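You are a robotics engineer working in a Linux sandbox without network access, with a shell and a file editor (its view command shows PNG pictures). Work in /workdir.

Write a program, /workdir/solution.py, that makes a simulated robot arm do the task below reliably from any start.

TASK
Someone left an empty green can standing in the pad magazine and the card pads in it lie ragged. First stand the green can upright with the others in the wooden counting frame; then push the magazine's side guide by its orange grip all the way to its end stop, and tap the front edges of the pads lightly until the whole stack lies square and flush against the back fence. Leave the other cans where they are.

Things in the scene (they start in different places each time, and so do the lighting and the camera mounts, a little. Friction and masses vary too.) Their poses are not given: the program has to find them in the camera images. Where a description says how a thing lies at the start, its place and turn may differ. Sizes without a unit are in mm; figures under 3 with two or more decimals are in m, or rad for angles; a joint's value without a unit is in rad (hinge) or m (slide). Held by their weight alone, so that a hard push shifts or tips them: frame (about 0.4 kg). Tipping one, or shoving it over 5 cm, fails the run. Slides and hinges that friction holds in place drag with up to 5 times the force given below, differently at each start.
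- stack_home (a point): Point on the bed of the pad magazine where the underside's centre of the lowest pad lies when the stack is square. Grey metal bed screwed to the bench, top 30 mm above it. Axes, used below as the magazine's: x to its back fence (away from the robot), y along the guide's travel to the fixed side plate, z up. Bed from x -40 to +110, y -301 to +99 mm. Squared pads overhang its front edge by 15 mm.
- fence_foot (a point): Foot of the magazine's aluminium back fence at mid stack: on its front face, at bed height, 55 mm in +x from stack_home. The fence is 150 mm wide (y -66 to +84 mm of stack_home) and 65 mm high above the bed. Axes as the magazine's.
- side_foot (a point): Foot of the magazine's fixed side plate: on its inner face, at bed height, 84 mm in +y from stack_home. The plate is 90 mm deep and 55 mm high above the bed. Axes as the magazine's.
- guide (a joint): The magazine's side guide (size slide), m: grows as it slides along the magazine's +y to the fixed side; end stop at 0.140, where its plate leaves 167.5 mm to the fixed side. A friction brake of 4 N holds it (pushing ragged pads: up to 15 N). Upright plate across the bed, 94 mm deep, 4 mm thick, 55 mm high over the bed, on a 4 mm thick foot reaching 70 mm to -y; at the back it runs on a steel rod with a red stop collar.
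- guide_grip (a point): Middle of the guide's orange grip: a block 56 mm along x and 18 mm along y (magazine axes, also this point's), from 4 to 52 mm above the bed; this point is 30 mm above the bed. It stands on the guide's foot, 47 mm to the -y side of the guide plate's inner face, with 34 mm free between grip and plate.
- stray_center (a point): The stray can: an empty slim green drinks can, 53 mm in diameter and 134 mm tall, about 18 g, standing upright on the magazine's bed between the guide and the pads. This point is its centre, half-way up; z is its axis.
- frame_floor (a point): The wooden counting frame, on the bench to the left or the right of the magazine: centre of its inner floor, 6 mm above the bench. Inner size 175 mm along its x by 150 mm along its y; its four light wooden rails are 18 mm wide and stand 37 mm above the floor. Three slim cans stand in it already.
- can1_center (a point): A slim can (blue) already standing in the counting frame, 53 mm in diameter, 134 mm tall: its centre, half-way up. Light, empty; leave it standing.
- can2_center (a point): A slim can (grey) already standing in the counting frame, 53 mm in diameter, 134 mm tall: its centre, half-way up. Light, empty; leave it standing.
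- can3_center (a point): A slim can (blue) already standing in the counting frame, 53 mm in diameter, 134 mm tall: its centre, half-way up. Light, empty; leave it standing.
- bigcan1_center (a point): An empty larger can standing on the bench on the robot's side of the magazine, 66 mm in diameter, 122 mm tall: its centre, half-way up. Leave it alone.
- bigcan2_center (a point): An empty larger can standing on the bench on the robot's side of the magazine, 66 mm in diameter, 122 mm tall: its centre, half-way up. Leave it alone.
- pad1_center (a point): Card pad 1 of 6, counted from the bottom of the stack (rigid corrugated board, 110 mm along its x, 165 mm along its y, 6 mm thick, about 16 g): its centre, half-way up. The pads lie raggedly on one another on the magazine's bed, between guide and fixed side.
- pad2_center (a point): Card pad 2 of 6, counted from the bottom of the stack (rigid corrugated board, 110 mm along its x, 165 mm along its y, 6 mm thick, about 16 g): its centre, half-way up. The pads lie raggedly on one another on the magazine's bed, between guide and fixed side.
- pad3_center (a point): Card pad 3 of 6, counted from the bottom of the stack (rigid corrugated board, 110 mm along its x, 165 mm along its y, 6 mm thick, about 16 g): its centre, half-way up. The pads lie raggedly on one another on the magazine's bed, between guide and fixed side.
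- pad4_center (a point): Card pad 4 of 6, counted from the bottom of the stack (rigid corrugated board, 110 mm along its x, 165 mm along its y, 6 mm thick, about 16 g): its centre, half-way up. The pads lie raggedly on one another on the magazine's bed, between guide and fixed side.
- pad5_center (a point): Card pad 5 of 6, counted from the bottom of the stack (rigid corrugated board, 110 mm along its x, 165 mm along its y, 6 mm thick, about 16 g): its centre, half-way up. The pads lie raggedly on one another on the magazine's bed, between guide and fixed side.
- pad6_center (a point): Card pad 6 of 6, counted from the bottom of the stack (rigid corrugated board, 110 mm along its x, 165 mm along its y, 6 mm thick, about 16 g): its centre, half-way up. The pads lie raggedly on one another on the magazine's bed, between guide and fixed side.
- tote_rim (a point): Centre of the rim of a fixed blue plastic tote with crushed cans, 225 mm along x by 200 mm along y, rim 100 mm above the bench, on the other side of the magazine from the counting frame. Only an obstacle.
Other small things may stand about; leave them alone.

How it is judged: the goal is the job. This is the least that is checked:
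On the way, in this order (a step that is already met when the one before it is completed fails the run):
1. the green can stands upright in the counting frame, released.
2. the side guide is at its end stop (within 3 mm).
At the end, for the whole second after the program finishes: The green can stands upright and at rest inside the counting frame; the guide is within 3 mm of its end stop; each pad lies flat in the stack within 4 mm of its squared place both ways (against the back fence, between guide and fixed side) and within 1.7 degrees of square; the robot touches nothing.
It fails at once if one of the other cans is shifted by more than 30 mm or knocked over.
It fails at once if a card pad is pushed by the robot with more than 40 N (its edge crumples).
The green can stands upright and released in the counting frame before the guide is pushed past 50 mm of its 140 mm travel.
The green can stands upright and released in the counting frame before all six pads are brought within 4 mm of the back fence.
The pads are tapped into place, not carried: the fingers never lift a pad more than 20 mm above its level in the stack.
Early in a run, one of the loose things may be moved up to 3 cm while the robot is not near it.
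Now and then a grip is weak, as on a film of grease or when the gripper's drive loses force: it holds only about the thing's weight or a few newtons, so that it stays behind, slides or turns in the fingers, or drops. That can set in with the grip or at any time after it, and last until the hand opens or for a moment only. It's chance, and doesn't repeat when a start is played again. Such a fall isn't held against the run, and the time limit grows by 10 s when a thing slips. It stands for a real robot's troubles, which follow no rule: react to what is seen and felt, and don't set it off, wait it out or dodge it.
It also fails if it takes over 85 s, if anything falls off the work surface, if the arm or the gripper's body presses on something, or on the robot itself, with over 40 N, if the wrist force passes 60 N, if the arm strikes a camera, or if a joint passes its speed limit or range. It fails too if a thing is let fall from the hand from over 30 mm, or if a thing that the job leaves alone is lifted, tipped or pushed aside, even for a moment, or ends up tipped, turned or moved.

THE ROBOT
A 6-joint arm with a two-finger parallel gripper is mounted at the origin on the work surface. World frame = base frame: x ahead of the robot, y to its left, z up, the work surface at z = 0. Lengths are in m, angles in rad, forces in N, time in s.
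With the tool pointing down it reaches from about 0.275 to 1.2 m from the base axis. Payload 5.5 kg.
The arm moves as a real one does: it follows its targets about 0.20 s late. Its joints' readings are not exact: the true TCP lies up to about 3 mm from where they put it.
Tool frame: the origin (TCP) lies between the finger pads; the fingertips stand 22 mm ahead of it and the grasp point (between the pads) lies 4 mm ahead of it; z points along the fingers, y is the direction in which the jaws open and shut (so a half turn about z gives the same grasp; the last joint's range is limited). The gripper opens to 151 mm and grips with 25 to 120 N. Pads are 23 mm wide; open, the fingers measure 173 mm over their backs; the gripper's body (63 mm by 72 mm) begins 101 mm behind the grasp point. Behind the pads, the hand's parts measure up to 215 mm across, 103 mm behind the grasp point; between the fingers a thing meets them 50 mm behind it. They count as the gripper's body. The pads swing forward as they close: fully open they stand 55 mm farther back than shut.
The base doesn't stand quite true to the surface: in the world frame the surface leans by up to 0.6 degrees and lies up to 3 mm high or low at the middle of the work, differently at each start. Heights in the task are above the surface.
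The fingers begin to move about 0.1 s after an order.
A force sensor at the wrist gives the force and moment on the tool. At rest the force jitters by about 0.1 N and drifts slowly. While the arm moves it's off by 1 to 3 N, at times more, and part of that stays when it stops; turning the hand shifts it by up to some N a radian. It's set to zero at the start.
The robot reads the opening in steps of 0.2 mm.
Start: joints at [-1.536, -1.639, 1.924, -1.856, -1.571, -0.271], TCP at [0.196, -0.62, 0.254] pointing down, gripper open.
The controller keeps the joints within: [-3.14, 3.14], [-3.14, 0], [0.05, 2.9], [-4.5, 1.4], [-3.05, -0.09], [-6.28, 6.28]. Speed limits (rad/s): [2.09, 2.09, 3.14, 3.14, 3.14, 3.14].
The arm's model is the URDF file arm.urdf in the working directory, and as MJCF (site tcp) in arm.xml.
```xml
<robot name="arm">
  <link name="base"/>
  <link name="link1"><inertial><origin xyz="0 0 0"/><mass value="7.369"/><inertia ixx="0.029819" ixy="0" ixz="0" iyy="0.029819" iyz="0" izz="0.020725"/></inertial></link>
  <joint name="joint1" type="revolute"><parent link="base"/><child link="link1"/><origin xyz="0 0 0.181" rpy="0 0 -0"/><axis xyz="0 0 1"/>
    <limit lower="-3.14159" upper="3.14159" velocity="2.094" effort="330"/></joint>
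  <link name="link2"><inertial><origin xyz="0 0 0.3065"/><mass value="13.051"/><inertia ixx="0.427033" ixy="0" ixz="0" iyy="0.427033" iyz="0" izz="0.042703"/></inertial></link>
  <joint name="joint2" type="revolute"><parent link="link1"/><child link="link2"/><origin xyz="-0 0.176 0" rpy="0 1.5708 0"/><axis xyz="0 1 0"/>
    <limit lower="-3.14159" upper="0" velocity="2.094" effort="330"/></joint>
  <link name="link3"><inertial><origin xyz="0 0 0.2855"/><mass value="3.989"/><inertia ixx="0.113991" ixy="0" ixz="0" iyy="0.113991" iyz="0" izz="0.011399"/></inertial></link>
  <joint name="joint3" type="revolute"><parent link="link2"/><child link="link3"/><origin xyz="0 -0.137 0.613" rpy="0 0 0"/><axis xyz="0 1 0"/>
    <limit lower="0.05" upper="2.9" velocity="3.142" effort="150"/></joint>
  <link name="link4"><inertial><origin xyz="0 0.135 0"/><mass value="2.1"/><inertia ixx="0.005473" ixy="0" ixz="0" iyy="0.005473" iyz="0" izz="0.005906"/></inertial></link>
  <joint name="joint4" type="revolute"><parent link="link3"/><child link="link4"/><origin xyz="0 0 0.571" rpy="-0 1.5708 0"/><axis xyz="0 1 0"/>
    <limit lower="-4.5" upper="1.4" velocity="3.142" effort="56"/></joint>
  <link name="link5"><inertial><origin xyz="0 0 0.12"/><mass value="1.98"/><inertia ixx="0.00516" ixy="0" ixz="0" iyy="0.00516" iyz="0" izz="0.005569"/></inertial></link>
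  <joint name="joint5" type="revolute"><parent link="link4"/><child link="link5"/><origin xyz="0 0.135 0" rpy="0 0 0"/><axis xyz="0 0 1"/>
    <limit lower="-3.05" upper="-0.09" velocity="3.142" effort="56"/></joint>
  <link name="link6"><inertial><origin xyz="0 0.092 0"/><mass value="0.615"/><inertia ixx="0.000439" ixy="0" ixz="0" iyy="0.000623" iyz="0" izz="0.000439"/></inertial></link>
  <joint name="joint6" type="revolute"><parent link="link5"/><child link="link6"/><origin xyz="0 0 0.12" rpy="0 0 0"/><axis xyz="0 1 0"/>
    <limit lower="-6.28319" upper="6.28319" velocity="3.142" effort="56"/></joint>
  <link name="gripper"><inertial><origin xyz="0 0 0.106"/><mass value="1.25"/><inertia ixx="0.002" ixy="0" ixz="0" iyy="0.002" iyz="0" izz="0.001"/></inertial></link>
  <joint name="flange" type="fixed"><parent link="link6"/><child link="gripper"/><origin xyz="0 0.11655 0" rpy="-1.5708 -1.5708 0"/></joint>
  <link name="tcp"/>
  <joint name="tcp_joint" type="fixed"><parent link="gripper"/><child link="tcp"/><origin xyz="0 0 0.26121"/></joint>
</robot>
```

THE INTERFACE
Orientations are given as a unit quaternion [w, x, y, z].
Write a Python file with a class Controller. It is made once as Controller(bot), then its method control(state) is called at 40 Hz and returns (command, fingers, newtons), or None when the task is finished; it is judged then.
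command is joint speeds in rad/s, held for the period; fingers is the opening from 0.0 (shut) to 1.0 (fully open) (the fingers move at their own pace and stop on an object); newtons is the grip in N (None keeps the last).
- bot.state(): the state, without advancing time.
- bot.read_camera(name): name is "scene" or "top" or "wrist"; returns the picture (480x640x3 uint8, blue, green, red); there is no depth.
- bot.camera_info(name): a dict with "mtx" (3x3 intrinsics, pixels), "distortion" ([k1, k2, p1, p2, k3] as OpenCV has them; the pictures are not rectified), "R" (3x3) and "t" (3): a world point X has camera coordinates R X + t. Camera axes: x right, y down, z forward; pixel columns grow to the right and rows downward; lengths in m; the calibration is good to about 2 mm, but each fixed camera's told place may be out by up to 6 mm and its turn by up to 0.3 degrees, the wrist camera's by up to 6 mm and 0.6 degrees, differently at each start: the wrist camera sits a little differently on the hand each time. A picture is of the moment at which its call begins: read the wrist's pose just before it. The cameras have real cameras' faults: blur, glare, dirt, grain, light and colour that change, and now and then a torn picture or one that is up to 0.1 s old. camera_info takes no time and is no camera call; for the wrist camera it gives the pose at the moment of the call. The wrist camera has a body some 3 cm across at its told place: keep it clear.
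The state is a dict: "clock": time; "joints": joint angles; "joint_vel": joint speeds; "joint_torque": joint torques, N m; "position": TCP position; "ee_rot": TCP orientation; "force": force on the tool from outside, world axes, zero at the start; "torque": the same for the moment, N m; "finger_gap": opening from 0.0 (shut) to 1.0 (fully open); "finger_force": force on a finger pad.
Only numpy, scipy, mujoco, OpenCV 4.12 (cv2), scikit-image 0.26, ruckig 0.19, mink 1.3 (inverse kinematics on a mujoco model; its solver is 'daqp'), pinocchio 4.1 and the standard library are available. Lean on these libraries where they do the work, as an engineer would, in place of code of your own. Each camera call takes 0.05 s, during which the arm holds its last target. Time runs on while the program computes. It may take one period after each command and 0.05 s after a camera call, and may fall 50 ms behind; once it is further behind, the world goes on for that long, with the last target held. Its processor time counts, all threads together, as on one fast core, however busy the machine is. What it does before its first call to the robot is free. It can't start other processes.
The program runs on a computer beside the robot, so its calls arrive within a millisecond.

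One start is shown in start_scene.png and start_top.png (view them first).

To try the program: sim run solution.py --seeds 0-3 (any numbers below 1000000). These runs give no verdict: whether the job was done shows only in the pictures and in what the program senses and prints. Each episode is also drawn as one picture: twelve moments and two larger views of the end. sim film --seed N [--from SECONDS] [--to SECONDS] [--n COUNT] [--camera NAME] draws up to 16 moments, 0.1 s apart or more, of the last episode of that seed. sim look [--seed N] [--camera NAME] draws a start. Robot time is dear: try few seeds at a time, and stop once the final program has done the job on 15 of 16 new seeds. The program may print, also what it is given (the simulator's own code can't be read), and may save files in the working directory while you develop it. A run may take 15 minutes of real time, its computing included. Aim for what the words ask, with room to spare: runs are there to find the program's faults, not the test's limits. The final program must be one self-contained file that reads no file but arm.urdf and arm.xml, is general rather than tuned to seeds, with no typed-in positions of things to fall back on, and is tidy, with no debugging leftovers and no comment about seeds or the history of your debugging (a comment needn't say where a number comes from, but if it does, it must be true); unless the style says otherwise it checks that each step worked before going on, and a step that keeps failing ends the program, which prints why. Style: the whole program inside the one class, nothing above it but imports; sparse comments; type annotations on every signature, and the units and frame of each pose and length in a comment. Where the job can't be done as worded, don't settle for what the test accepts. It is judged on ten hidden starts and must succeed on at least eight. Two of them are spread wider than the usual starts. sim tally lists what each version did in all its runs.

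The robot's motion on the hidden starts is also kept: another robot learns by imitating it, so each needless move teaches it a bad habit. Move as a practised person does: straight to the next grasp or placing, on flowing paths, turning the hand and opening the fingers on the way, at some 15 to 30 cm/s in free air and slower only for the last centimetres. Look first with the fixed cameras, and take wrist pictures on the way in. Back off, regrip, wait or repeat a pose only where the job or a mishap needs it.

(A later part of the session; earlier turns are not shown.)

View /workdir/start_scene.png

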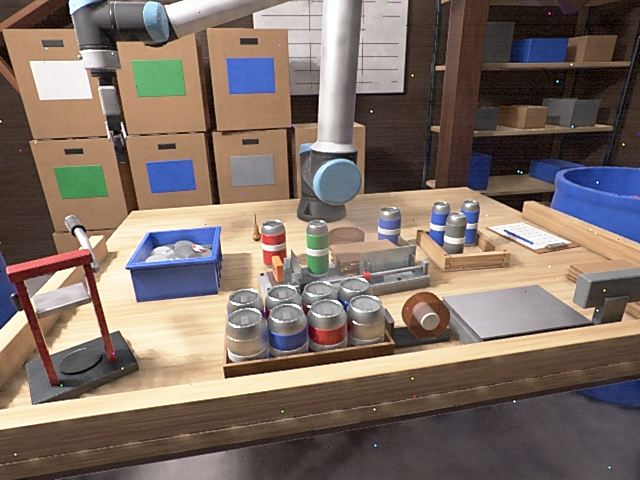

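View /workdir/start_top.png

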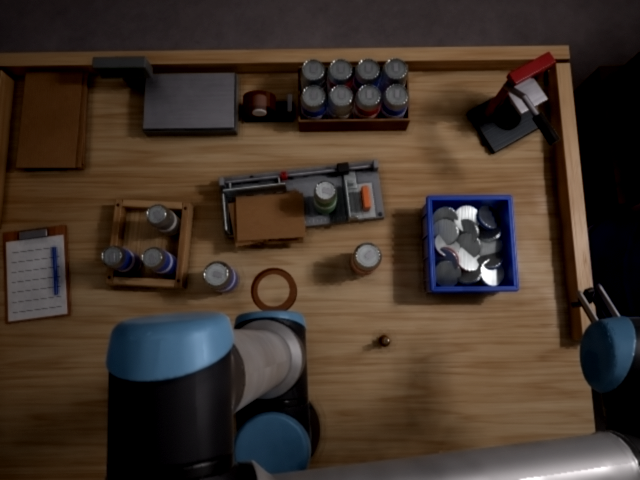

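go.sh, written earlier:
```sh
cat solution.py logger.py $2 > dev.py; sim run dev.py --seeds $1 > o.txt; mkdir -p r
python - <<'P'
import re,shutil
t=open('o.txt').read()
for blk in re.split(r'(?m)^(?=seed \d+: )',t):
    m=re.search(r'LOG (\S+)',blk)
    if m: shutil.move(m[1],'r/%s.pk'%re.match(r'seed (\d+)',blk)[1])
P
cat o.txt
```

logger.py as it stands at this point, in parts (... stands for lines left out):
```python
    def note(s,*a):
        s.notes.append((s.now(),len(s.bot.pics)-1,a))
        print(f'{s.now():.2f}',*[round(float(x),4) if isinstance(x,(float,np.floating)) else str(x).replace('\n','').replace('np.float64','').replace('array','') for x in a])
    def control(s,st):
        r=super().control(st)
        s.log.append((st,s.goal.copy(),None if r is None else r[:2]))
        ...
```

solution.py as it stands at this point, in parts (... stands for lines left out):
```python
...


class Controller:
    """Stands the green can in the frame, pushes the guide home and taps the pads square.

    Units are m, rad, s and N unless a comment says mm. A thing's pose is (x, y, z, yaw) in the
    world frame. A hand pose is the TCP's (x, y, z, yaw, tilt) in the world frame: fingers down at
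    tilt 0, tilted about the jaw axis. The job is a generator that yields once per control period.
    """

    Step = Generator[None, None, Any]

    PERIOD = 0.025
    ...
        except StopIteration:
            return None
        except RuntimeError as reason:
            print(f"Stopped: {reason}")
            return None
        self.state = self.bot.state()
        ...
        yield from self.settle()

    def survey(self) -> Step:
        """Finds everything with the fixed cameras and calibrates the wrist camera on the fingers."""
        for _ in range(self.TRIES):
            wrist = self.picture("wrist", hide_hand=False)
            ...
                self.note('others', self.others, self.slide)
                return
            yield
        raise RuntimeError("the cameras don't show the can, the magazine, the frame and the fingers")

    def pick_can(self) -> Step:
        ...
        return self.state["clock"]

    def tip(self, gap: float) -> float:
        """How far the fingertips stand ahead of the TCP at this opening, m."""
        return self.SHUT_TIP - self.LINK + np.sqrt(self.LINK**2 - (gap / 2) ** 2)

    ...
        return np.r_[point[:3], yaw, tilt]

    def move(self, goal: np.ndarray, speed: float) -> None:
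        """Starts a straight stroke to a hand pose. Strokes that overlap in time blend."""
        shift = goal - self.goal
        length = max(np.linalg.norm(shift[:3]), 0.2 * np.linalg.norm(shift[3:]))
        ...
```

```bash
cd /workdir; cat > solution.py <<'E'
import itertools
from collections.abc import Generator, Sequence
from types import SimpleNamespace
from typing import Any

import cv2
import mink
import mujoco
import numpy as np
import ruckig
from scipy.spatial.transform import Rotation


class Controller:
    """Stands the green can in the frame, pushes the guide home and taps the pads square.

    Lengths are in m, angles in rad, times in s and forces in N, unless a comment says mm.
    A pose is (x, y, z, yaw, tilt), in the world frame unless a comment names another: a turn about
    z, then about the turned y. The hand's pose is the TCP's, with the fingers down at tilt 0;
    a can's is its centre's; the magazine's is stack_home's and the frame's is frame_floor's.
    The job is a generator that yields once per control period.
    """

    class Slipped(Exception):
        """The can has left the fingers."""

    Step = Generator[None, None, Any]

    PERIOD, LAG = 0.025, 0.2
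    JOINT_SPEED = 0.8 * np.array([2.09, 2.09, 3.14, 3.14, 3.14, 3.14])  # rad/s
    FAST, NEAR, SLOW, CREEP = 0.28, 0.16, 0.09, 0.009  # m/s
    GRIP = 25.0
    TRIES = 3
    UP = np.array([0.0, 0.0, 1.0])

    # The hand, m, tool frame.
    FULL_GAP, SHUT_TIP, LINK = 0.151, 0.022, 0.0793
    FINGER_WIDTH, FINGER_THICKNESS = 0.023, 0.011

    # Cans and counting frame, m; FLOOR and CLEAR are heights above the bench.
    CAN_RADIUS, CAN_HALF = 0.0265, 0.067
    GRASP_DEPTH, CAN_OPENING = 0.042, 0.085
    FLOOR, CLEAR = 0.006, 0.162
    ROOM = np.array([0.0875, 0.075]) - CAN_RADIUS  # for a can's axis, either way from frame_floor

    # The magazine, m; BED is above the bench, the rest is in the magazine's frame.
    BED, TRAVEL = 0.030, 0.140
    GRIP_X, GRIP_FACE = 0.007, -0.2795
    STACK_FRONT, STACK_TOP = -0.055, 0.036

    def __init__(self, bot: Any) -> None:
        cv2.setNumThreads(1)
        self.bot = bot
        self.arm = mink.Configuration(mujoco.MjModel.from_xml_path("arm.xml"))
        self.reach = mink.FrameTask("tcp", "site", position_cost=1.0, orientation_cost=1.0)
        self.build_outlines()
        self.lens_maps: dict[str, tuple] = {}
        self.mount = np.eye(4)  # corrects the wrist camera's told pose, tool frame
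        self.spots = self.lattice([*self.ROOM + 0.004], [0.002, 0.002])  # can poses in the frame's frame
        self.spots[:, 2] = self.CAN_HALF
        self.evidence = np.zeros((2, len(self.spots)))

        self.state = bot.state()
        self.joints = np.array(self.state["joints"])
        self.goal = self.hand(self.state)
        self.strokes: list[SimpleNamespace] = []
        self.lead = 0.0
        self.gap = self.FULL_GAP
        self.holding = False
        self.job = self.run()

    def control(self, state: dict) -> tuple[np.ndarray, float, float] | None:
        self.state = state
        try:
            if self.holding and state["finger_gap"] * self.FULL_GAP < 1.5 * self.CAN_RADIUS:
                self.job.throw(self.Slipped())
            else:
                next(self.job)
        except StopIteration:
            return None
        except RuntimeError as reason:
            print(f"Stopped: {reason}")
            return None
        wanted = self.solve(self.planned(self.now() + self.PERIOD + self.lead))
        speeds = (wanted - self.joints) / self.PERIOD
        speeds /= max(1.0, np.max(np.abs(speeds) / self.JOINT_SPEED))
        self.joints = self.joints + speeds * self.PERIOD
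        return speeds, self.gap / self.FULL_GAP, self.GRIP

    def note(self, *a: Any) -> None:
        pass

    # ------------------------------------------------------------------ the job

    def run(self) -> Step:
        yield from self.survey()
        yield from self.move_can()
        for _ in range(self.TRIES):
            if (yield from self.push_guide()):
                break
        else:
            raise RuntimeError("the guide doesn't reach its end stop")
        for _ in range(self.TRIES):
            if (yield from self.tap_pads()):
                break
        else:
            raise RuntimeError("the pads don't come flush against the fence")
        yield from self.settle()
        print("Done: the can is in the frame, the guide is at its stop and the stack is square.")

    def survey(self) -> Step:
        """Finds everything with the fixed cameras and calibrates the wrist camera on the fingers."""
        for _ in range(2 * self.TRIES):
            wrist = self.picture("wrist", hide_hand=False)
            mount, fingers = self.fit([self.seen_from(wrist, self.tool(wrist.state))], self.fingers_outline,
                                      np.zeros(5), (0.009, 0.009, 0.006, 0.012), (0.0015, 0.0015, 0.003, 0.012))
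            views = top, _ = self.picture("top"), self.picture("scene")
            self.can, can = self.find_can_on_bed(views)
            middle = np.array([0.0, -0.16, self.CAN_HALF])  # between guide and pads, magazine frame
            pose, magazine = self.fit([top], self.magazine_outline - middle, self.can,
                                      (0.06, 0.06, 0, 0.56), (0.007, 0.007, 0, 0.04))
            self.magazine = self.offset(pose, -middle)
            beside = [np.array([pose[0] - 0.07, pose[1] + side, self.FLOOR, 0, 0]) for side in (-0.35, 0.45)]
            self.frame, frame = max((self.fit(views, self.frame_outline, guess, (0.14, 0.15, 0, 0.35),
                                              (0.009, 0.009, 0, 0.07)) for guess in beside), key=lambda f: f[1])
            self.note('survey', mount, fingers, self.can, can, self.magazine, magazine, self.frame, frame)
            if fingers > 0.7 and min(can, magazine, frame) > 0.35:
                self.mount = self.transform(mount)
                self.slide = self.find_guide(top, self.magazine, -0.005, 0.05)
                for view in views:
                    self.watch_frame(view, 0.012, 0.25)
                self.note('others', self.slide, self.framed_cans()[:, :2])
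                return
            yield
        raise RuntimeError("the cameras don't show the can, the magazine, the frame and the fingers")

    def move_can(self) -> Step:
        self.can_home = self.can
        for _ in range(self.TRIES + 1):
            try:
                if abs(self.can[4]) > 0.15:
                    yield from self.stand_can_up()
                if (yield from self.pick_can()) and (yield from self.place_can()):
                    return
            except self.Slipped:
                self.note('SLIPPED')
                self.holding = False
                self.halt()
            yield from self.find_can_again()
            if self.stands_in_frame(self.can):
                return
        raise RuntimeError("the green can doesn't get into the frame")

    def pick_can(self) -> Step:
        def above(height: float) -> np.ndarray:
            return np.r_[self.can[:3] + height * self.UP, self.magazine[3], 0]

        self.move(above(0.175), self.FAST)
        yield from self.until(1.0)
        self.gap = self.CAN_OPENING
        yield from self.until(0.3)
        previous, magazines = None, []
        for _ in range(3 * self.TRIES):
            view = yield from self.glance()
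            can, score = self.fit([view], self.can_outline, self.can, (0.045, 0.045), (0.003, 0.003))
            yield
            magazine, bed = self.fit_magazine(view, self.magazine_outline, 0.024)
            self.note('can', can, score, magazine, bed)
            if bed > 0.5:
                magazines.append((magazine, self.find_guide(view, magazine, -0.005, 0.05)))
            if score > 0.5:
                self.can = can
                self.move(above(self.CAN_HALF + 0.035), self.NEAR)
                if previous is not None and np.linalg.norm(can - previous) < 0.004:
                    break
                previous = can
            yield from self.wait(0.1)
        else:
            return False
        if magazines:
            self.magazine, self.slide = magazines[-1]
        if np.linalg.norm(self.can - self.can_home) < 0.045:
            self.can_home = self.can
        self.hang = self.CAN_HALF - self.GRASP_DEPTH + self.tip(2 * self.CAN_RADIUS)  # TCP over can centre
        yield from self.until(0.35)
        if (yield from self.press([(above(self.hang), self.SLOW)], -self.UP, self.load(-self.UP) + 6, 0.05)):
            return False
        yield from self.grasp()
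        return True

    def grasp(self) -> Step:
        self.gap = 0.0
        end = self.now() + 1.0
        while self.state["finger_force"] < 0.6 * self.GRIP and self.now() < end:
            yield
        self.note('grasped', self.state["finger_gap"] * 151, self.state["finger_force"])
        self.holding = True
        yield

    def release(self) -> Step:
        self.holding = False
        self.gap = 2 * self.CAN_RADIUS + 0.013
        yield from self.wait(0.15)

    def place_can(self) -> Step:
        def over_spot(foot_height: float) -> np.ndarray:
            return np.r_[spot[:2], foot_height + self.CAN_HALF + self.hang, spot[3], 0]

        # The camera's side of the hand turns to lead the way, so that it sees into the frame.
        heading = np.sign(self.frame[1] - self.can[1])
        spot = self.free_spot(heading)
        self.move(np.r_[self.goal[:2], over_spot(self.CLEAR)[2], self.goal[3:]], self.FAST)
        yield from self.until(0.4)
        self.move(over_spot(self.CLEAR), self.FAST)
        yield from self.until(0.65)
        frames = []
        for _ in range(3 * self.TRIES):
            view = yield from self.glance()
            frame, score = self.watch_frame(view, 0.044, 1.0)
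            yield
            self.watch_held_can(view)
            if score > 0.3:
                frames.append(frame)
                self.frame = np.median(frames[-3:], axis=0)
                spot = self.free_spot(heading)
            self.move(over_spot(self.CLEAR), self.NEAR)
            self.note('frame', frame, score, self.framed_cans()[:, :2], spot)
            if len(frames) > 2 and np.linalg.norm((frames[-1] - self.frame)[:2]) < 0.004:
                break
            yield from self.wait(0.1)
        else:
            raise RuntimeError("the wrist camera doesn't show the counting frame")

        yield from self.until(0.2)
        limit = self.load(-self.UP) + 4
        landed = yield from self.press([(over_spot(self.FLOOR + 0.008), self.NEAR),
                                        (over_spot(self.FLOOR - 0.012), 1.4 * self.CREEP)], -self.UP, limit)
        self.note('down', landed, self.state["position"][2] - self.hang - self.CAN_HALF)
        yield from self.release()
        self.move(np.r_[self.goal[:2], self.CLEAR + self.SHUT_TIP + 0.01, self.goal[3:]], self.FAST)
        yield from self.until(0.35)
        for _ in range(self.TRIES):
            view = yield from self.glance()
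            can, score = self.fit([view], self.can_outline, np.r_[spot[:3], 0, 0], (0.012, 0.012), (0.003, 0.003))
            self.note('stands', can, score)
            if score > 0.5:
                self.can = can
                return self.stands_in_frame(can)
        return False

    def push_guide(self) -> Step:
        """Pushes the grip with the shut fingers until the end stop is felt; True if seen there."""

        def behind_grip(slide: float, tip_height: float = 0.025) -> np.ndarray:
            y = self.GRIP_FACE + slide - self.FINGER_THICKNESS
            return self.offset(self.magazine, (self.GRIP_X, y, tip_height + self.SHUT_TIP))

        start = self.slide - 0.009
        self.move(behind_grip(start, max(0.09, self.goal[2] - self.magazine[2] - self.SHUT_TIP)), self.FAST)
        yield from self.wait(0.35)
        self.gap = 0.0
        yield from self.until(0.35)
        if (yield from self.press([(behind_grip(start), self.NEAR)], -self.UP, self.load(-self.UP) + 8, 0.1)):
            raise RuntimeError("something is in the way behind the guide's grip")

        along = self.transform(self.magazine)[:3, 1]
        drags = []
        self.move(behind_grip(max(start, self.TRAVEL - 0.022)), self.SLOW)
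        while self.time_left() > 0.25 and self.load(along) < 34:
            drags.append(self.load(along))
            yield
        limit = min(np.median(drags) + 15, 35) if len(drags) > 20 else 35
        stopped = yield from self.press([(behind_grip(self.TRAVEL - 0.007), 0.035),
                                         (behind_grip(self.TRAVEL + 0.008), self.CREEP)], along, limit)
        pushed = self.to_local(self.magazine, self.state["position"])[1] + self.FINGER_THICKNESS - self.GRIP_FACE
        self.note('stop', stopped, limit, pushed)
        self.move(behind_grip(pushed - 0.008), self.SLOW)
        yield from self.until(0.2)
        self.move(behind_grip(pushed - 0.008, 0.09), self.FAST)
        yield from self.until(0.4)
        for _ in range(self.TRIES):
            view = yield from self.glance()
            magazine, score = self.fit_magazine(view, self.magazine_outline, 0.009)
            self.slide = self.find_guide(view, magazine, self.slide - 0.01, self.TRAVEL + 0.005)
            self.note('guide', magazine, score, self.slide)
            if stopped and self.slide > self.TRAVEL - 0.003:
                return True
        return False

    def tap_pads(self) -> Step:
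        """Taps the stack's front with the sides of both fingers; True if it is felt and seen flush."""
        spread, tip_height = 0.06, -0.002

        def before_stack(front: float, height: float) -> np.ndarray:
            return self.offset(self.magazine, (front - self.FINGER_WIDTH / 2, 0, height + self.tip(spread)))

        self.move(before_stack(self.STACK_FRONT - 0.03, 0.08), self.FAST)
        self.gap = spread
        yield from self.until(0.2)
        front = yield from self.find_stack_front(0.006)
        front = min(front, self.STACK_FRONT) - 0.007
        self.move(before_stack(front, 0.08), self.NEAR)
        if (yield from self.press([(before_stack(front, tip_height), self.NEAR)], -self.UP,
                                  self.load(-self.UP) + 6, 0.1)):
            raise RuntimeError("something is in the way in front of the pads")

        inward = self.transform(self.magazine)[:3, 0]
        felt = yield from self.press([(before_stack(self.STACK_FRONT - 0.006, tip_height), 0.05),
                                      (before_stack(self.STACK_FRONT + 0.007, tip_height), self.CREEP)],
                                     inward, self.load(inward) + 6)
        reached = self.to_local(self.magazine, self.state["position"])[0] + self.FINGER_WIDTH / 2
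        self.note('fence', felt, front, reached)
        self.move(before_stack(reached - 0.012, tip_height), self.SLOW)
        yield from self.until(0.2)
        self.move(before_stack(reached - 0.012, 0.08), self.NEAR)
        yield from self.until(0.1)
        front = yield from self.find_stack_front(self.STACK_TOP)
        return felt and reached > self.STACK_FRONT - 0.005 and front > self.STACK_FRONT - 0.003

    # ------------------------------------------------------------------ after a slip

    def find_can_again(self) -> Step:
        """Rises, lets the can come to rest and finds it, standing, leaning or lying."""
        height = 0.3
        self.move(np.r_[self.goal[:2], height, self.goal[3:]], self.FAST)
        yield from self.until(0.3)
        self.gap = self.FULL_GAP
        self.move(np.r_[self.goal[:3], self.magazine[3], 0], self.FAST)
        previous = None
        for _ in range(3 * self.TRIES):
            yield from self.settle()
            wrist = self.picture("wrist")
            point, green = self.find_green([wrist, self.picture("top"), self.picture("scene")])
            self.note('green', point, green)
            if green < 0.25:
                # The arm may hide it from the fixed cameras.
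                self.move(np.r_[self.goal[0], self.goal[1] - np.copysign(0.25, self.goal[1] - self.can_home[1] - 0.05), self.goal[2:]], self.FAST)
                continue
            viewpoint = np.r_[point[:2], height, self.magazine[3], 0]
            if np.linalg.norm(viewpoint - self.goal) > 0.07:
                self.move(viewpoint, self.FAST)
                continue
            can, score = self.fit_loose_can(wrist, point)
            self.note('loose', can, score)
            if score > 0.55:
                if abs(can[4]) < 0.15:
                    can[3:] = 0
                if previous is not None and np.linalg.norm((can - previous)[:3]) < 0.004:
                    self.can = can
                    return
                previous = can
        raise RuntimeError("the green can slipped and can't be found at rest")

    def stand_can_up(self) -> Step:
        """Grasps the fallen can and turns it upright onto the place on the bed where it stood."""
        lean = self.can[4]
        if lean > 1.9:
            raise RuntimeError("the green can has landed upside down")
        across = self.magazine[3] + np.pi / 2
        yaw = across + (self.can[3] + 2 * np.pi - across + np.pi / 2) % (2 * np.pi) - np.pi / 2 - np.pi
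        yaw = self.can[3] + np.pi
        yaw = (yaw - self.magazine[3] + 0.75 * np.pi) % (2 * np.pi) - 0.75 * np.pi + self.magazine[3]
        tilt = -max(0.0, lean - 1.0)
        held = self.offset(self.can, (0, 0, 0.03))[:3]  # towards the lid
        grasp = self.offset(np.r_[held, yaw, tilt], (0, 0, self.tip(2 * self.CAN_RADIUS) - 0.014))
        before = self.offset(grasp, (0, 0, 0.07))
        self.gap = 0.075
        self.move(np.r_[before[:2], 0.22, before[3:]], self.FAST)
        yield from self.until(0.3)
        yield from self.press([(before, self.NEAR), (grasp, 0.04)], -self.UP, self.load(-self.UP) + 6)
        yield from self.grasp()

        hold = grasp[:3] - self.can[:3]
        turn = self.transform(np.r_[0, 0, 0, across, tilt + lean]) @ self.transform(np.r_[0, 0, 0, yaw, tilt]).T
        stand = np.r_[self.can_home[:3] + turn[:3, :3] @ hold, across, tilt + lean]
        high = self.CLEAR + 2 * self.CAN_HALF
        self.move(np.r_[self.goal[:2], high, self.goal[3:]], self.NEAR)
        yield from self.until(0.5)
        self.move(np.r_[stand[:2], high, stand[3:]], self.FAST)
        yield from self.settle()
        yield from self.press([(stand + [0, 0, 0.012, 0, 0], self.NEAR), (stand - [0, 0, 0.015, 0, 0], 1.4 * self.CREEP)],
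                              -self.UP, self.load(-self.UP) + 4)
        self.note('stood', self.state['position'] - stand[:3])
        yield from self.release()
        self.gap = self.CAN_OPENING
        yield from self.wait(0.2)
        self.move(self.goal + [0, 0, 0.13, 0, 0], self.NEAR)
        yield from self.until(0.3)
        self.can = self.can_home

    # ------------------------------------------------------------------ the free spot

    def watch_frame(self, view: SimpleNamespace, reach: float, weight: float) -> tuple[np.ndarray, float]:
        """Fits the frame in one view and adds what that shows of the cans in it to the evidence."""
        frame, score = self.fit([view], self.frame_outline, self.frame, (reach, reach, 0, 3 * reach),
                                (0.004, 0.004, 0, 0.04))
        if score > 0.3:
            local = self.seen_from(view, self.transform(frame))
            axes = self.spots[:, None, :3] + np.outer(np.linspace(-0.04, self.CAN_HALF, 5), self.UP)
            seen = cv2.remap(view.clear, self.project(local, axes), None, cv2.INTER_NEAREST).mean(axis=1)
            self.evidence += weight * seen * np.array([self.match([local], self.can_outline, self.spots, 1), seen])
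        return frame, score

    def framed_cans(self) -> np.ndarray:
        """Poses of the three cans that explain the evidence best, in the frame's frame."""
        scores = self.evidence[0] / (self.evidence[1] + 0.1)
        peaks = []
        left = scores.copy()
        for _ in range(14):
            peaks.append(left.argmax())
            left[np.linalg.norm(self.spots - self.spots[peaks[-1]], axis=1) < 0.018] = -1
        apart = np.linalg.norm(self.spots[peaks, None] - self.spots[peaks], axis=2) > 1.9 * self.CAN_RADIUS
        triples = np.array(list(itertools.combinations(range(len(peaks)), 3)))
        possible = apart[triples, np.roll(triples, 1, axis=1)].all(axis=1)
        self.dbg = scores[peaks][:5]
        return self.spots[peaks][triples[np.argmax(scores[peaks][triples].sum(axis=1) * possible)]]

    def free_spot(self, heading: float) -> np.ndarray:
        """Pose for the can that best clears rails and cans; its yaw gives the fingers room."""
        cans = self.framed_cans()
        to_cans = np.linalg.norm(self.spots[:, None] - cans, axis=2).min(axis=1) - 2 * self.CAN_RADIUS
        to_rails = (self.ROOM - np.abs(self.spots[:, :2])).min(axis=1)
        spot = self.spots[np.argmax(np.minimum(to_cans, 1.4 * to_rails))]
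        poses = spot + np.outer(heading * np.linspace(0, np.pi / 2, 19), (0, 0, 0, 1, 0))
        hand = np.array([self.FINGER_WIDTH / 2 + 0.003, self.CAN_RADIUS + 0.022])  # half sizes, tool frame
        beyond = np.abs([self.to_local(pose, cans[:, :3])[:, :2] for pose in poses]) - hand
        gaps = np.linalg.norm(np.maximum(beyond, 0), axis=2).min(axis=1) - self.CAN_RADIUS
        yaw = poses[np.argmax(np.minimum(gaps, 0.014) - 0.004 * np.abs(poses[:, 3] - heading)), 3]
        self.note('   room', self.dbg, np.minimum(to_cans, 1.4 * to_rails).max(), gaps.max())
        return self.offset(self.frame, spot[:3]) + [0, 0, 0, yaw, 0]

    def stands_in_frame(self, can: np.ndarray) -> bool:
        x, y, z = self.to_local(self.frame, can[:3])
        return abs(can[4]) < 0.15 and abs(z - self.CAN_HALF) < 0.015 and all(np.abs([x, y]) < self.ROOM + 0.008)

    # ------------------------------------------------------------------ motion

    def now(self) -> float:
        return self.bot.state()["clock"]

    def tip(self, gap: float) -> float:
        """How far the fingertips stand ahead of the TCP at this opening, m."""
        return self.SHUT_TIP - self.LINK + np.sqrt(self.LINK**2 - (gap / 2) ** 2)

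    def move(self, goal: np.ndarray, speed: float) -> None:
        """Starts a straight stroke to a hand pose. Strokes that overlap in time blend."""
        shift = goal - self.goal
        length = max(np.linalg.norm(shift[:3]), 0.22 * np.linalg.norm(shift[3:]))
        if length < 1e-5:
            return
        limits = ruckig.InputParameter(1)
        limits.target_position = [length]
        limits.max_velocity, limits.max_acceleration, limits.max_jerk = [speed], [0.9], [5.0]
        profile = ruckig.Trajectory(1)
        ruckig.Ruckig(1).calculate(limits, profile)
        start = self.now()
        self.strokes = [s for s in self.strokes if s.end > start]
        self.strokes.append(SimpleNamespace(start=start, end=start + profile.duration, profile=profile,
                                            length=length, way=shift / length))
        self.goal = np.array(goal)

    def planned(self, time: float) -> np.ndarray:
        return self.goal - sum(s.way * (s.length - s.profile.at_time(time - s.start)[0][0])
                               for s in self.strokes if s.end > time)

    def solve(self, pose: np.ndarray) -> np.ndarray:
        self.reach.set_target(mink.SE3.from_matrix(self.transform(pose) @ np.diag([1, -1, -1, 1])))
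        self.arm.update(self.joints)
        for _ in range(2):
            self.arm.integrate_inplace(mink.solve_ik(self.arm, [self.reach], 1.0, "daqp", 1e-8), 1.0)
        return self.arm.q

    def time_left(self) -> float:
        return max((s.end for s in self.strokes), default=0.0) - self.now()

    def wait(self, seconds: float) -> Step:
        end = self.now() + seconds
        while self.now() < end:
            yield

    def until(self, seconds_left: float) -> Step:
        while self.time_left() > seconds_left:
            yield

    def settle(self) -> Step:
        yield from self.until(0.0)
        yield from self.wait(1.5 * self.LAG)

    def halt(self) -> None:
        """Drops the strokes under way and leaves the target where it is."""
        self.goal = self.planned(self.now())
        self.strokes = []

    def load(self, way: np.ndarray) -> float:
        """Force against a push along a world direction, N."""
        return -self.state["force"] @ way

    def press(self, legs: list, way: np.ndarray, limit: float, seconds_left: float = -LAG) -> Step:
        """Runs (hand pose, speed) legs; if the load passes the limit, stops there and returns True."""
        for count, (goal, speed) in enumerate(legs, start=1):
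            self.move(goal, speed)
            while self.time_left() > (seconds_left if count == len(legs) else 0.12):
                if self.load(way) > limit:
                    self.halt()
                    self.goal[:3] = self.state["position"] - 0.0005 * way
                    return True
                yield
        return False

    # ------------------------------------------------------------------ geometry

    @staticmethod
    def tool(state: dict) -> np.ndarray:
        """The tool frame in the world frame, 4 x 4."""
        frame = np.eye(4)
        frame[:3, :3] = Rotation.from_quat(state["ee_rot"], scalar_first=True).as_matrix()
        frame[:3, 3] = state["position"]
        return frame

    def hand(self, state: dict) -> np.ndarray:
        x, y, z = self.tool(state)[:3, 0]
        return np.r_[state["position"], np.arctan2(y, x), -np.arcsin(z)]

    @staticmethod
    def transform(pose: np.ndarray) -> np.ndarray:
        """4 x 4 matrix of a pose, or of each pose in an array."""
        x, y, z, yaw, tilt = pose.T
        cy, sy, ct, st, zero = np.cos(yaw), np.sin(yaw), np.cos(tilt), np.sin(tilt), 0 * x
        rows = [[cy * ct, -sy, cy * st, x], [sy * ct, cy, sy * st, y], [-st, zero, ct, z], [zero, zero, zero, zero + 1]]
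        return np.moveaxis(np.array(rows), (0, 1), (-2, -1))

    def offset(self, pose: np.ndarray, shift: Sequence) -> np.ndarray:
        """The pose shifted along its own axes."""
        return np.r_[pose[:3] + self.transform(pose)[:3, :3] @ shift, pose[3:]]

    def to_local(self, pose: np.ndarray, points: np.ndarray) -> np.ndarray:
        return (points - pose[:3]) @ self.transform(pose)[:3, :3]

    @staticmethod
    def lattice(reach: Sequence, step: Sequence) -> np.ndarray:
        """Grid of pose offsets; parts of the pose that are left out or given no step stay at 0."""
        axes = [s * np.arange(-round(r / s), round(r / s) + 1) if s else [0.0] for r, s in zip(reach, step)]
        return np.stack(np.meshgrid(*axes, *[[0.0]] * (5 - len(axes))), axis=-1).reshape(-1, 5)

    def build_outlines(self) -> None:
        """The visible edges of each thing as short segments, m; written in mm in the thing's frame."""

        def segments(lines: list, length: float) -> np.ndarray:
            pieces = []
            for line in lines:
                for a, b in itertools.pairwise(np.array(line, float)):
                    count = max(1, round(np.linalg.norm(b - a) / length))
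                    pieces += itertools.pairwise(np.linspace(a, b, count + 1))
            return np.array(pieces) / 1000

        def box(x0: float, x1: float, y0: float, y1: float, z: float) -> list:
            return [(x0, y0, z), (x1, y0, z), (x1, y1, z), (x0, y1, z), (x0, y0, z)]

        def arc(radius: float, z: float, degrees: float, count: int) -> np.ndarray:
            angles = np.radians(np.linspace(-degrees, degrees, count))
            return np.c_[radius * np.cos(angles), radius * np.sin(angles), np.full(count, z)]

        # The fully open fingers, tool frame.
        self.fingers_outline = segments([line for s in (-1, 1) for line in (
            [(11.5, s * 84, -35.5), (11.5, s * 75.5, -35.5), (-11.5, s * 75.5, -35.5), (-11.5, s * 75.5, -47)],
            [(10.7, s * 85.3, -37), (10.7, s * 85.3, -63)])], 1.5)
        # Lid, label bands and flanks, with x towards the camera.
        self.can_outline = segments(
            [arc(21.3, 67, 180, 21)] + [arc(26.5, z, 65, 9) for z in (-58, -11, 6.5, 45)]
            + [[(3, s * 26.3, -47), (3, s * 26.3, 48)] for s in (-1, 1)], 9)
        # Bed, fence, side plate and stop collar.
        self.magazine_outline = segments(
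            [[(-40, -110, 0), (-40, -301, 0), (110, -301, 0), (110, 99, 0), (60, 99, 0)],
             box(55, 58, -66, 84, 65), box(-39, 51, 84, 88, 55), box(80, 100, -71, -57, 22)], 8)
        # Grip, plate and carriage at slide 0, magazine frame.
        self.guide_outline = segments(
            [box(-21, 35, -279.5, -261.5, 52), box(-40, 54, -227.5, -223.5, 55), box(79, 101, -241, -211, 34)], 5)
        # The rails' tops and their four screws.
        self.frame_outline = segments(
            [box(-87.5, 87.5, -75, 75, 37), box(-105.5, 105.5, -93, 93, 37)]
            + [arc(3.7, 37, 180, 6) + (x, y, 0) for x in (-91, 91) for y in (-84, 84)], 12)
        self.pad_edge = segments([[(0, -75, 0), (0, 75, 0)]], 3)

    # ------------------------------------------------------------------ pictures

    def glance(self) -> Step:
        """Wrist picture on the move. The target runs ahead first, as the call holds it still."""
        self.lead = self.PERIOD
        try:
            yield
        finally:
            self.lead = 0.0
        view = self.picture("wrist")
        yield
        return view

    def picture(self, name: str, hide_hand: bool = True) -> SimpleNamespace:
        """A rectified picture, its world-to-pixel matrix and its edge fields from sharp to blurred."""
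        state, info = self.bot.state(), self.bot.camera_info(name)
        image = self.bot.read_camera(name)
        if name not in self.lens_maps:
            self.lens_maps[name] = cv2.initUndistortRectifyMap(
                info["mtx"], info["distortion"], None, info["mtx"], image.shape[1::-1], cv2.CV_16SC2)
        image = cv2.remap(image, *self.lens_maps[name], cv2.INTER_LINEAR, borderMode=cv2.BORDER_REPLICATE)
        view = SimpleNamespace(image=image, state=state, clear=np.ones(image.shape[:2], np.uint8),
                               matrix=info["mtx"] @ np.c_[info["R"], info["t"]])

        # Edge direction as a double-angle vector, scaled by the local contrast.
        smooth = cv2.GaussianBlur(cv2.sqrt(image.astype(np.float32) + 4), (0, 0), 0.8)
        dx, dy = cv2.Sobel(smooth, -1, 1, 0), cv2.Sobel(smooth, -1, 0, 1)
        xx, yy, xy = (cv2.transform(a * b, np.ones((1, 3))) for a, b in ((dx, dx), (dy, dy), (dx, dy)))
        energy = xx + yy + 1e-6
        contrast = cv2.GaussianBlur(energy, (0, 0), 3) + 3 * np.median(energy[::5, ::5]) + 0.05
        scale = cv2.sqrt(energy * contrast)
        field = cv2.merge([(yy - xx) / scale, -2 * xy / scale])

        if name == "wrist":
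            tool = self.tool(state)
            view.matrix = view.matrix @ tool @ self.mount @ np.linalg.inv(tool)
            if hide_hand:
                self.mask_hand(view, field)
        view.fields = [field, 1.3 * cv2.GaussianBlur(field, (0, 0), 1.2), 2 * cv2.GaussianBlur(field, (0, 0), 2.5)]
        return view

    def mask_hand(self, view: SimpleNamespace, field: np.ndarray) -> None:
        """Wipes the fingers' edges from the field, and marks what the hand and a held can hide."""
        local = self.seen_from(view, self.tool(view.state))

        def cover(corners: list, half_width: float) -> np.ndarray:
            points = np.array([(x, y, z) for y, z in corners for x in (-half_width, half_width)])  # tool frame
            return cv2.convexHull(self.project(local, points).astype(np.int32))

        gap = view.state["finger_gap"] * self.FULL_GAP
        inner, tip = gap / 2, self.tip(gap)
        pad = list(itertools.product((inner - 0.001, inner + 0.013), (tip + 0.001, tip - 0.04)))
        links = [(inner, tip - 0.04), (inner + 0.035, tip - 0.05), (0.0, -0.1), (0.035, -0.14)]
        for side, (corners, half_width) in itertools.product((-1, 1), ((pad, 0.013), (links, 0.024))):
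            polygon = cover([(side * y, z) for y, z in corners], half_width)
            cv2.fillConvexPoly(field, polygon, (0, 0))
            cv2.fillConvexPoly(view.clear, polygon, 0)
        if self.holding:
            can = list(itertools.product((-inner, inner), (self.hang - self.CAN_HALF, self.hang + self.CAN_HALF)))
            cv2.fillConvexPoly(view.clear, cover(can, 0.9 * self.CAN_RADIUS), 0)

    @staticmethod
    def seen_from(view: SimpleNamespace, frame: np.ndarray) -> SimpleNamespace:
        """The same view, taking points in the given frame (4 x 4 in the world frame)."""
        return SimpleNamespace(**{**vars(view), "matrix": view.matrix @ frame})

    @staticmethod
    def project(view: SimpleNamespace, points: np.ndarray) -> np.ndarray:
        rays = points @ view.matrix[:, :3].T + view.matrix[:, 3]
        return (rays[..., :2] / rays[..., 2:]).astype(np.float32)

    def match(self, views: Sequence, outline: np.ndarray, poses: np.ndarray, blur: int) -> np.ndarray:
        """How well the outline lies on edges at each pose: about 0 by chance, 1 for a clear match."""
        ends = [np.c_[outline[:, k], np.ones(len(outline))].T.astype(np.float32) for k in (0, 1)]
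        scores = np.zeros(len(poses))
        for view, first in itertools.product(views, range(0, len(poses), 500)):
            frames = self.transform(poses[first:first + 500])
            if outline is self.can_outline:
                eye = -np.linalg.solve(view.matrix[:, :3], view.matrix[:, 3])
                x, y, _ = np.einsum("ni,nij->jn", eye - frames[:, :3, 3], frames[:, :3, :3])
                frames = frames @ self.transform(np.outer(np.arctan2(y, x), (0, 0, 0, 1, 0)))
            matrices = (view.matrix @ frames).astype(np.float32)
            (u0, v0), (u1, v1) = ((r[:, 0] / r[:, 2], r[:, 1] / r[:, 2]) for r in (matrices @ e for e in ends))
            edge = cv2.remap(view.fields[blur], (u0 + u1) / 2, (v0 + v1) / 2, cv2.INTER_LINEAR)
            du, dv = u1 - u0, v1 - v0
            along = (edge[..., 0] * (du * du - dv * dv) + edge[..., 1] * 2 * du * dv) / (du * du + dv * dv + 1e-6)
            scores[first:first + 500] += along.mean(axis=1) / len(views)
        return scores

    def fit(self, views: Sequence, outline: np.ndarray, guess: np.ndarray, reach: Sequence,
            step: Sequence) -> tuple[np.ndarray, float]:
        """Best pose within reach of the guess, and its match: a grid search, then ever finer steps."""
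        poses = guess + self.lattice(reach, step)
        best = poses[np.argsort(-self.match(views, outline, poses, 2))[:6]]
        around = self.lattice(step, step)
        for share, blur in ((0.6, 1), (0.4, 1), (0.25, 0), (0.15, 0), (0.08, 0), (0.04, 0)):
            poses = best[:, None] + share * around
            scores = self.match(views, outline, poses.reshape(-1, 5), blur).reshape(len(best), -1)
            best = poses[np.arange(len(best)), scores.argmax(axis=1)]
            if blur == 0:
                best = best[[scores.max(axis=1).argmax()]]
        return best[0], scores.max()

    # ------------------------------------------------------------------ finding things

    def greenness(self, view: SimpleNamespace, points: np.ndarray) -> np.ndarray:
        """Mean greenness, 0 to 1, of each row of points."""
        blue, green, red = cv2.split(cv2.GaussianBlur(view.image, (0, 0), 1).astype(np.float32))
        picture = np.clip(5 * (green - np.maximum(red, blue)) / (green + 20), 0, 1)
        return cv2.remap(picture, self.project(view, points), None, cv2.INTER_LINEAR).mean(axis=1)

    def work_area(self, height: float) -> np.ndarray:
        """Poses all over the bench in front of the robot, at one height."""
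        return np.array([0.52, 0, height, 0, 0]) + self.lattice((0.28, 0.65), (0.006, 0.006))

    def find_can_on_bed(self, views: Sequence) -> tuple[np.ndarray, float]:
        poses = self.work_area(self.BED + self.CAN_HALF)
        label = poses[:, None, :3] + np.outer((-0.047, -0.032, -0.017, 0.013, 0.023, 0.033), self.UP)
        green = np.mean([self.greenness(view, label) for view in views], axis=0)
        likely = np.argsort(-green)[:400]
        best = likely[np.argmax(self.match(views, self.can_outline, poses[likely], 2) + green[likely])]
        return self.fit(views, self.can_outline, poses[best], (0.006, 0.006), (0.003, 0.003))

    def find_green(self, views: Sequence) -> tuple[np.ndarray, float]:
        """The point above the bench that is greenest in all views together, and their summed greenness."""
        ball = self.lattice((0.015, 0.015, 0.015), (0.03, 0.03, 0.03))[:, :3]
        ball = 0.014 * np.vstack([np.eye(3), -np.eye(3)])
        found = []
        for height in (0.03, 0.06, 0.09):
            points = self.work_area(height)[:, :3]
            green = sum(self.greenness(view, points[:, None] + ball) for view in views)
            found.append((points[green.argmax()], green.max()))
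        return max(found, key=lambda f: f[1])

    def fit_loose_can(self, view: SimpleNamespace, point: np.ndarray) -> tuple[np.ndarray, float]:
        """The can's pose near a point on its label, at any height and turn."""
        turns = [(0.0, 0.0)] + list(itertools.product(np.arange(0, 2 * np.pi, np.pi / 12), np.pi / 2 * np.array([0.3, 0.6, 0.8, 1.0])))
        found = []
        for yaw, tilt in turns:
            lowest = self.CAN_HALF * np.cos(tilt) + self.CAN_RADIUS * np.sin(tilt)
            poses = np.r_[point[:2], lowest + 0.03, yaw, tilt] + self.lattice((0.04, 0.04, 0.03), (0.004, 0.004, 0.03))
            scores = self.match([view], self.can_outline, poses, 2)
            found.append((scores.max(), poses[scores.argmax()]))
        fits = []
        for _, pose in sorted(found, key=lambda f: -f[0])[:6]:
            turn = 0.08 if pose[4] else 0
            for _ in range(2):
                pose, score = self.fit([view], self.can_outline, pose, (0.006, 0.006, 0.012, turn, turn), (0.003, 0.003, 0.006, turn, turn))
            fits.append((pose, score))
        return max(fits, key=lambda f: f[1])

    def watch_held_can(self, view: SimpleNamespace) -> None:
        """Follows the can if it slides down in the fingers."""
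        local = self.seen_from(view, self.transform(self.hand(view.state)))
        can, score = self.fit([local], self.can_outline, np.array([0, 0, -self.hang - 0.015, 0, 0]),
                              (0.008, 0, 0.021, 0, 0.1), (0.002, 0, 0.003, 0, 0.05))
        self.note('   held', can, score, self.hang)
        if score > 0.6 and -can[2] > self.hang + 0.005:
            self.hang = -can[2]

    def fit_magazine(self, view: SimpleNamespace, outline: np.ndarray, reach: float) -> tuple[np.ndarray, float]:
        guess = np.r_[self.magazine[:2], self.BED, self.magazine[3:]]
        return self.fit([view], outline, guess, (reach, reach, 0.004, 0.02), (0.003, 0.003, 0.004, 0.02))

    def find_guide(self, view: SimpleNamespace, magazine: np.ndarray, least: float, most: float) -> float:
        """The guide's slide, m, searched between two values."""
        slides = np.arange(least, most, 0.0005)
        local = self.seen_from(view, self.transform(magazine))
        return slides[self.match([local], self.guide_outline, np.outer(slides, (0, 1, 0, 0, 0)), 1).argmax()]

    def find_stack_front(self, height: float) -> Step:
        """The magazine's x of the foremost pad edge in sight, m, if it lies at this height over the bed."""
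        outline = np.vstack([self.magazine_outline, self.guide_outline + [0, self.TRAVEL, 0]])
        for _ in range(self.TRIES):
            view = yield from self.glance()
            magazine, score = self.fit_magazine(view, outline, 0.012)
            poses = np.array([-0.08, 0, height, 0, 0]) + self.lattice((0.035, 0, 0, 0.04), (0.0005, 0, 0, 0.008))
            scores = self.match([self.seen_from(view, self.transform(magazine))], self.pad_edge, poses, 0)
            front = poses[scores > 0.7 * scores.max(), 0].min()
            self.note('front', magazine, score, front, poses[scores.argmax()], scores.max())
            if score > 0.2 and scores.max() > 0.5:
                return front
        raise RuntimeError("the wrist camera doesn't show the front of the stack")
E
sed -i 's/    def control(s,st):/    def control(s,st):\n        if s.log and not s.log[-1][0]["clock"]<st["clock"]: pass/' logger.py
bash go.sh 5,1,8,11
```

```text
seed 5: stopped at 8.92 s: the arm or the gripper's body pressed on something with over 40 N (gripper body on stray_c0) (8.92 s, 0.17 s of it while the program computed)
  peaks (forces smoothed over 0.04 s; joint_speed as a share of its limit): {'wrist_N': 56.88, 'joint_speed': 0.32}
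  printed:
    0.32 survey [0.0053 0.0018 0.0036 0.0025 0.    ] 1.2815 [ 0.4501 -0.0368  0.097   0.      0.    ] 0.7571 [ 0.4788  0.1104  0.03   -0.1224  0.    ] 0.8568 [ 0.3433  0.3707  0.006  -0.1428  0.    ] 0.5646
    0.32 others 0.0315 [[-0.058  0.048] [ 0.038 -0.046] [-0.052 -0.044]]
    2.92 can [ 0.4549 -0.0339  0.097   0.      0.    ] 0.8686 [ 0.4754  0.1129  0.0273 -0.1058  0.    ] 0.6633
    3.14 can [ 0.4547 -0.0345  0.097   0.      0.    ] 0.8471 [ 0.4754  0.1124  0.0278 -0.106   0.    ] 0.8734
    4.62 grasped 52.3373 25.1713
    4.64    room [0.4436 0.3961 0.2942 0.2065 0.1895] 0.0251 0.0052
    6.77    held [-0.001   0.     -0.0477  0.     -0.004 ] 0.7913 0.0424
    6.77    room [0.8043 0.699  0.3137 0.3133 0.3098] 0.0251 0.0055
    6.77 frame [ 0.3412  0.3711  0.006  -0.1348  0.    ] 0.5935 [[-0.058  0.046] [ 0.038 -0.048] [ 0.058  0.   ]] [0.2976 0.3468 0.073  0.6506 0.    ]
    6.99    held [-0.0011  0.     -0.0475  0.      0.    ] 0.6842 0.0477
    6.99    room [0.8517 0.699  0.3396 0.3133 0.2978] 0.0237 0.0032
    6.99 frame [ 0.3378  0.3813  0.006  -0.1152  0.    ] 0.465 [[-0.058  0.044] [ 0.038 -0.048] [ 0.058  0.   ]] [0.2981 0.3512 0.073  0.7477 0.    ]
    7.22    held [-0.0012  0.     -0.0476  0.      0.002 ] 0.6537 0.0477
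    7.22    room [0.7998 0.6176 0.3133 0.3082 0.1901] 0.0251 0.0055
    7.22 frame [ 0.342   0.3695  0.006  -0.1318  0.    ] 0.6051 [[-0.058  0.046] [ 0.038 -0.048] [ 0.064  0.01 ]] [0.2976 0.3466 0.073  0.6536 0.    ]
    8.07 down True 0.1361
    8.72 stands [0.284  0.3311 0.073  0.     0.    ] 0.5432
seed 1: ran (21.38 s, 0.18 s of it while the program computed)
  peaks (forces smoothed over 0.04 s; joint_speed as a share of its limit): {'wrist_N': 29.81, 'joint_speed': 0.28}
  printed:
    0.33 survey [-0.0014 -0.004  -0.0005 -0.0086  0.    ] 1.2921 [ 0.5486 -0.0536  0.097   0.      0.    ] 0.4447 [0.5166 0.1052 0.03   0.2176 0.    ] 0.8257 [ 0.4715 -0.4431  0.006  -0.0539  0.    ] 0.5419
    0.33 others 0.027 [[ 0.036 -0.042] [-0.05   0.044] [-0.046 -0.046]]
    3.06 can [ 0.5608 -0.057   0.097   0.      0.    ] 0.6409 [0.5182 0.0992 0.0265 0.2192 0.    ] 0.5514
    3.28 can [ 0.5596 -0.0582  0.097   0.      0.    ] 0.9012 [0.5178 0.0987 0.0273 0.2198 0.    ] 0.8006
    4.76 grasped 52.3373 25.0763
    4.78    room [0.6113 0.604  0.525  0.3539 0.327 ] 0.022 0.0198
    6.63    held [-0.0003  0.     -0.0431  0.      0.008 ] 0.7655 0.0424
    6.63    room [0.877  0.7756 0.7635 0.3663 0.366 ] 0.0231 0.0184
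    6.63 frame [ 0.4547 -0.4482  0.006  -0.0347  0.    ] 0.734 [[-0.046  0.044] [ 0.038 -0.044] [-0.046 -0.046]] [ 0.4858 -0.4173  0.073  -0.9074  0.    ]
    6.86    held [-0.0015  0.     -0.0473  0.      0.004 ] 0.7659 0.0424
    6.86    room [0.9361 0.8609 0.7787 0.4331 0.3459] 0.0217 0.0184
    6.86 frame [ 0.448  -0.4578  0.006  -0.0763  0.    ] 0.7548 [[-0.046  0.044] [-0.046 -0.046] [ 0.038 -0.042]] [ 0.4811 -0.4226  0.073  -0.9282  0.    ]
    7.08    held [-0.0006  0.     -0.0446  0.      0.004 ] 0.7789 0.0424
    7.08    room [0.9737 0.886  0.7614 0.328  0.2698] 0.0217 0.0184
    7.08 frame [ 0.4555 -0.4485  0.006  -0.0299  0.    ] 0.7082 [[-0.046  0.044] [-0.046 -0.046] [ 0.038 -0.042]] [ 0.4838 -0.4174  0.073  -0.9074  0.    ]
    9.21 down True 0.007
    9.91 stands [ 0.4836 -0.4154  0.073   0.      0.    ] 0.6648
    14.88 stop True 23.8127 0.1395
    15.51 guide [0.5184 0.0972 0.0265 0.2176 0.    ] 0.4974 0.1405
    16.58 front [0.5094 0.0966 0.027  0.223  0.    ] 0.4661 -0.0705 [-0.069  0.     0.006 -0.024  0.   ] 1.1401
    18.68 fence True -0.0775 -0.0554
    19.78 front [0.5176 0.0957 0.0239 0.2184 0.    ] 0.3548 -0.0565 [-0.056  0.     0.036  0.     0.   ] 1.4687
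    Done: the can is in the frame, the guide is at its stop and the stack is square.
    LOG d/r_1799224850.3732.pk
seed 8: ran (23.66 s, 0.23 s of it while the program computed)
  peaks (forces smoothed over 0.04 s; joint_speed as a share of its limit): {'wrist_N': 29.32, 'joint_speed': 0.27}
  printed:
    0.38 survey [-0.0004 -0.0013  0.0001  0.0023  0.    ] 1.1539 [ 0.561  -0.0926  0.097   0.      0.    ] 0.5583 [0.5093 0.0647 0.03   0.1456 0.    ] 0.9426 [ 0.4646  0.305   0.006  -0.0336  0.    ] 0.5955
    0.38 others 0.0055 [[ 0.046 -0.044] [-0.04  -0.044] [-0.05   0.042]]
    3.01 can [ 0.5497 -0.0898  0.097   0.      0.    ] 0.9065 [0.508  0.0681 0.0305 0.1448 0.    ] 0.659
    3.26 can [ 0.5495 -0.0912  0.097   0.      0.    ] 1.0013 [0.5077 0.0665 0.0272 0.1428 0.    ] 0.8491
    4.71 grasped 52.3373 24.7082
    4.73    room [0.4248 0.406  0.3132 0.1824 0.1753] 0.0237 0.0041
    6.81    held [-0.0001  0.     -0.0455  0.     -0.002 ] 0.7114 0.0424
    6.81    room [0.7273 0.7182 0.6952 0.3824 0.3776] 0.0256 0.0056
    6.81 frame [ 0.4653  0.309   0.006  -0.0292  0.    ] 0.6778 [[ 0.046 -0.046] [-0.042 -0.046] [-0.052  0.044]] [0.4921 0.3382 0.073  0.8435 0.    ]
    7.03    held [-0.0001  0.     -0.0455  0.     -0.002 ] 0.6847 0.0424
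    7.03    room [0.7804 0.7582 0.7455 0.394  0.38  ] 0.0256 0.0056
    7.03 frame [ 0.4632  0.3181  0.006  -0.02    0.    ] 0.6837 [[-0.052  0.044] [-0.042 -0.046] [ 0.046 -0.046]] [0.491  0.3429 0.073  0.8481 0.    ]
    7.26    held [ 0.0015  0.     -0.0398  0.      0.0085] 0.7721 0.0424
    7.26    room [0.8109 0.7582 0.6943 0.38   0.3125] 0.0251 0.006
    7.26 frame [ 0.4658  0.309   0.006  -0.033   0.    ] 0.6758 [[-0.05   0.042] [-0.042 -0.046] [ 0.046 -0.046]] [0.4941 0.3381 0.073  0.8435 0.    ]
    9.46 down True 0.0061
    10.16 stands [0.4949 0.3395 0.073  0.     0.    ] 0.931
    16.66 stop True 21.4468 0.142
    17.28 guide [0.5077 0.067  0.0287 0.1442 0.    ] 0.5447 0.1405
    18.36 front [0.5058 0.0678 0.028  0.154  0.    ] 0.4931 -0.0925 [-0.092  0.     0.006 -0.016  0.   ] 1.2619
    20.96 fence True -0.0995 -0.0546
    22.06 front [0.5065 0.0659 0.0285 0.1486 0.    ] 0.4834 -0.055 [-0.055  0.     0.036  0.     0.   ] 1.6308
    Done: the can is in the frame, the guide is at its stop and the stack is square.
    LOG d/r_1799224853.7519.pk
seed 11: ran (25.0 s, 0.15 s of it while the program computed)
  peaks (forces smoothed over 0.04 s; joint_speed as a share of its limit): {'wrist_N': 32.65, 'joint_speed': 0.3}
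  printed:
    0.30 survey [-0.0041  0.0025  0.0028 -0.0026  0.    ] 1.3779 [ 0.4939 -0.1171  0.097   0.      0.    ] 0.6876 [ 0.518   0.0426  0.03   -0.2188  0.    ] 0.8315 [ 0.4143  0.3394  0.006  -0.1113  0.    ] 0.5301
    0.30 others 0.0125 [[-0.052  0.044] [-0.052 -0.044] [ 0.03  -0.048]]
    2.73 can [ 0.4975 -0.1141  0.097   0.      0.    ] 0.9169 [ 0.5292  0.0388  0.0279 -0.2366  0.    ] 0.7164
    2.95 can [ 0.4978 -0.1144  0.097   0.      0.    ] 0.9881 [ 0.5286  0.0378  0.0249 -0.235   0.    ] 0.9372
    4.42 grasped 52.3373 24.7996
    4.45    room [0.5452 0.5044 0.4935 0.2597 0.226 ] 0.0259 0.0226
    6.72    held [-0.0007  0.     -0.0475  0.     -0.007 ] 0.7783 0.0424
    6.72    room [0.7827 0.682  0.6677 0.3428 0.3304] 0.0256 0.02
    6.72 frame [ 0.4229  0.3371  0.006  -0.1009  0.    ] 0.6646 [[-0.048  0.044] [ 0.032 -0.048] [-0.05  -0.044]] [0.4677 0.3627 0.073  0.859  0.    ]
    6.95    held [-0.0016  0.     -0.0501  0.     -0.011 ] 0.7161 0.0475
    6.95    room [0.8353 0.6996 0.6677 0.3208 0.3182] 0.0231 0.0128
    6.95 frame [ 0.4239  0.3371  0.006  -0.0993  0.    ] 0.589 [[-0.048  0.044] [ 0.03  -0.044] [-0.05  -0.044]] [0.4604 0.3655 0.073  0.6853 0.    ]
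    7.17    held [-0.001   0.     -0.0479  0.     -0.0055] 0.7723 0.0475
    7.17    room [0.8942 0.6996 0.6677 0.2929 0.2698] 0.0231 0.0071
    7.17 frame [ 0.4244  0.3377  0.006  -0.1029  0.    ] 0.6484 [[-0.05   0.046] [ 0.03  -0.044] [-0.05  -0.044]] [0.453  0.3663 0.073  0.5972 0.    ]
    10.55 down False -0.0056
    11.30 stands [0.4509 0.3658 0.073  0.     0.    ] 0.7297
    18.18 stop True 27.1801 0.1441
    18.80 guide [ 0.5293  0.0381  0.0256 -0.2366  0.    ] 0.6386 0.1425
    19.88 front [ 0.5259  0.0415  0.0249 -0.2198  0.    ] 0.513 -0.0815 [-0.0805  0.      0.006  -0.04    0.    ] 1.3621
    22.30 fence True -0.0885 -0.0544
    23.40 front [ 0.5293  0.0402  0.026  -0.2368  0.    ] 0.4059 -0.056 [-0.0555  0.      0.036   0.      0.    ] 1.0978
    Done: the can is in the frame, the guide is at its stop and the stack is square.
    LOG d/r_1799224860.6473.pk
seed 1 drawn, picture: /workdir/pics/film_32_1.png
seed 5 drawn, picture: /workdir/pics/film_32_5.png
seed 8 drawn, picture: /workdir/pics/film_32_8.png
seed 11 drawn, picture: /workdir/pics/film_32_11.png
4 run
```

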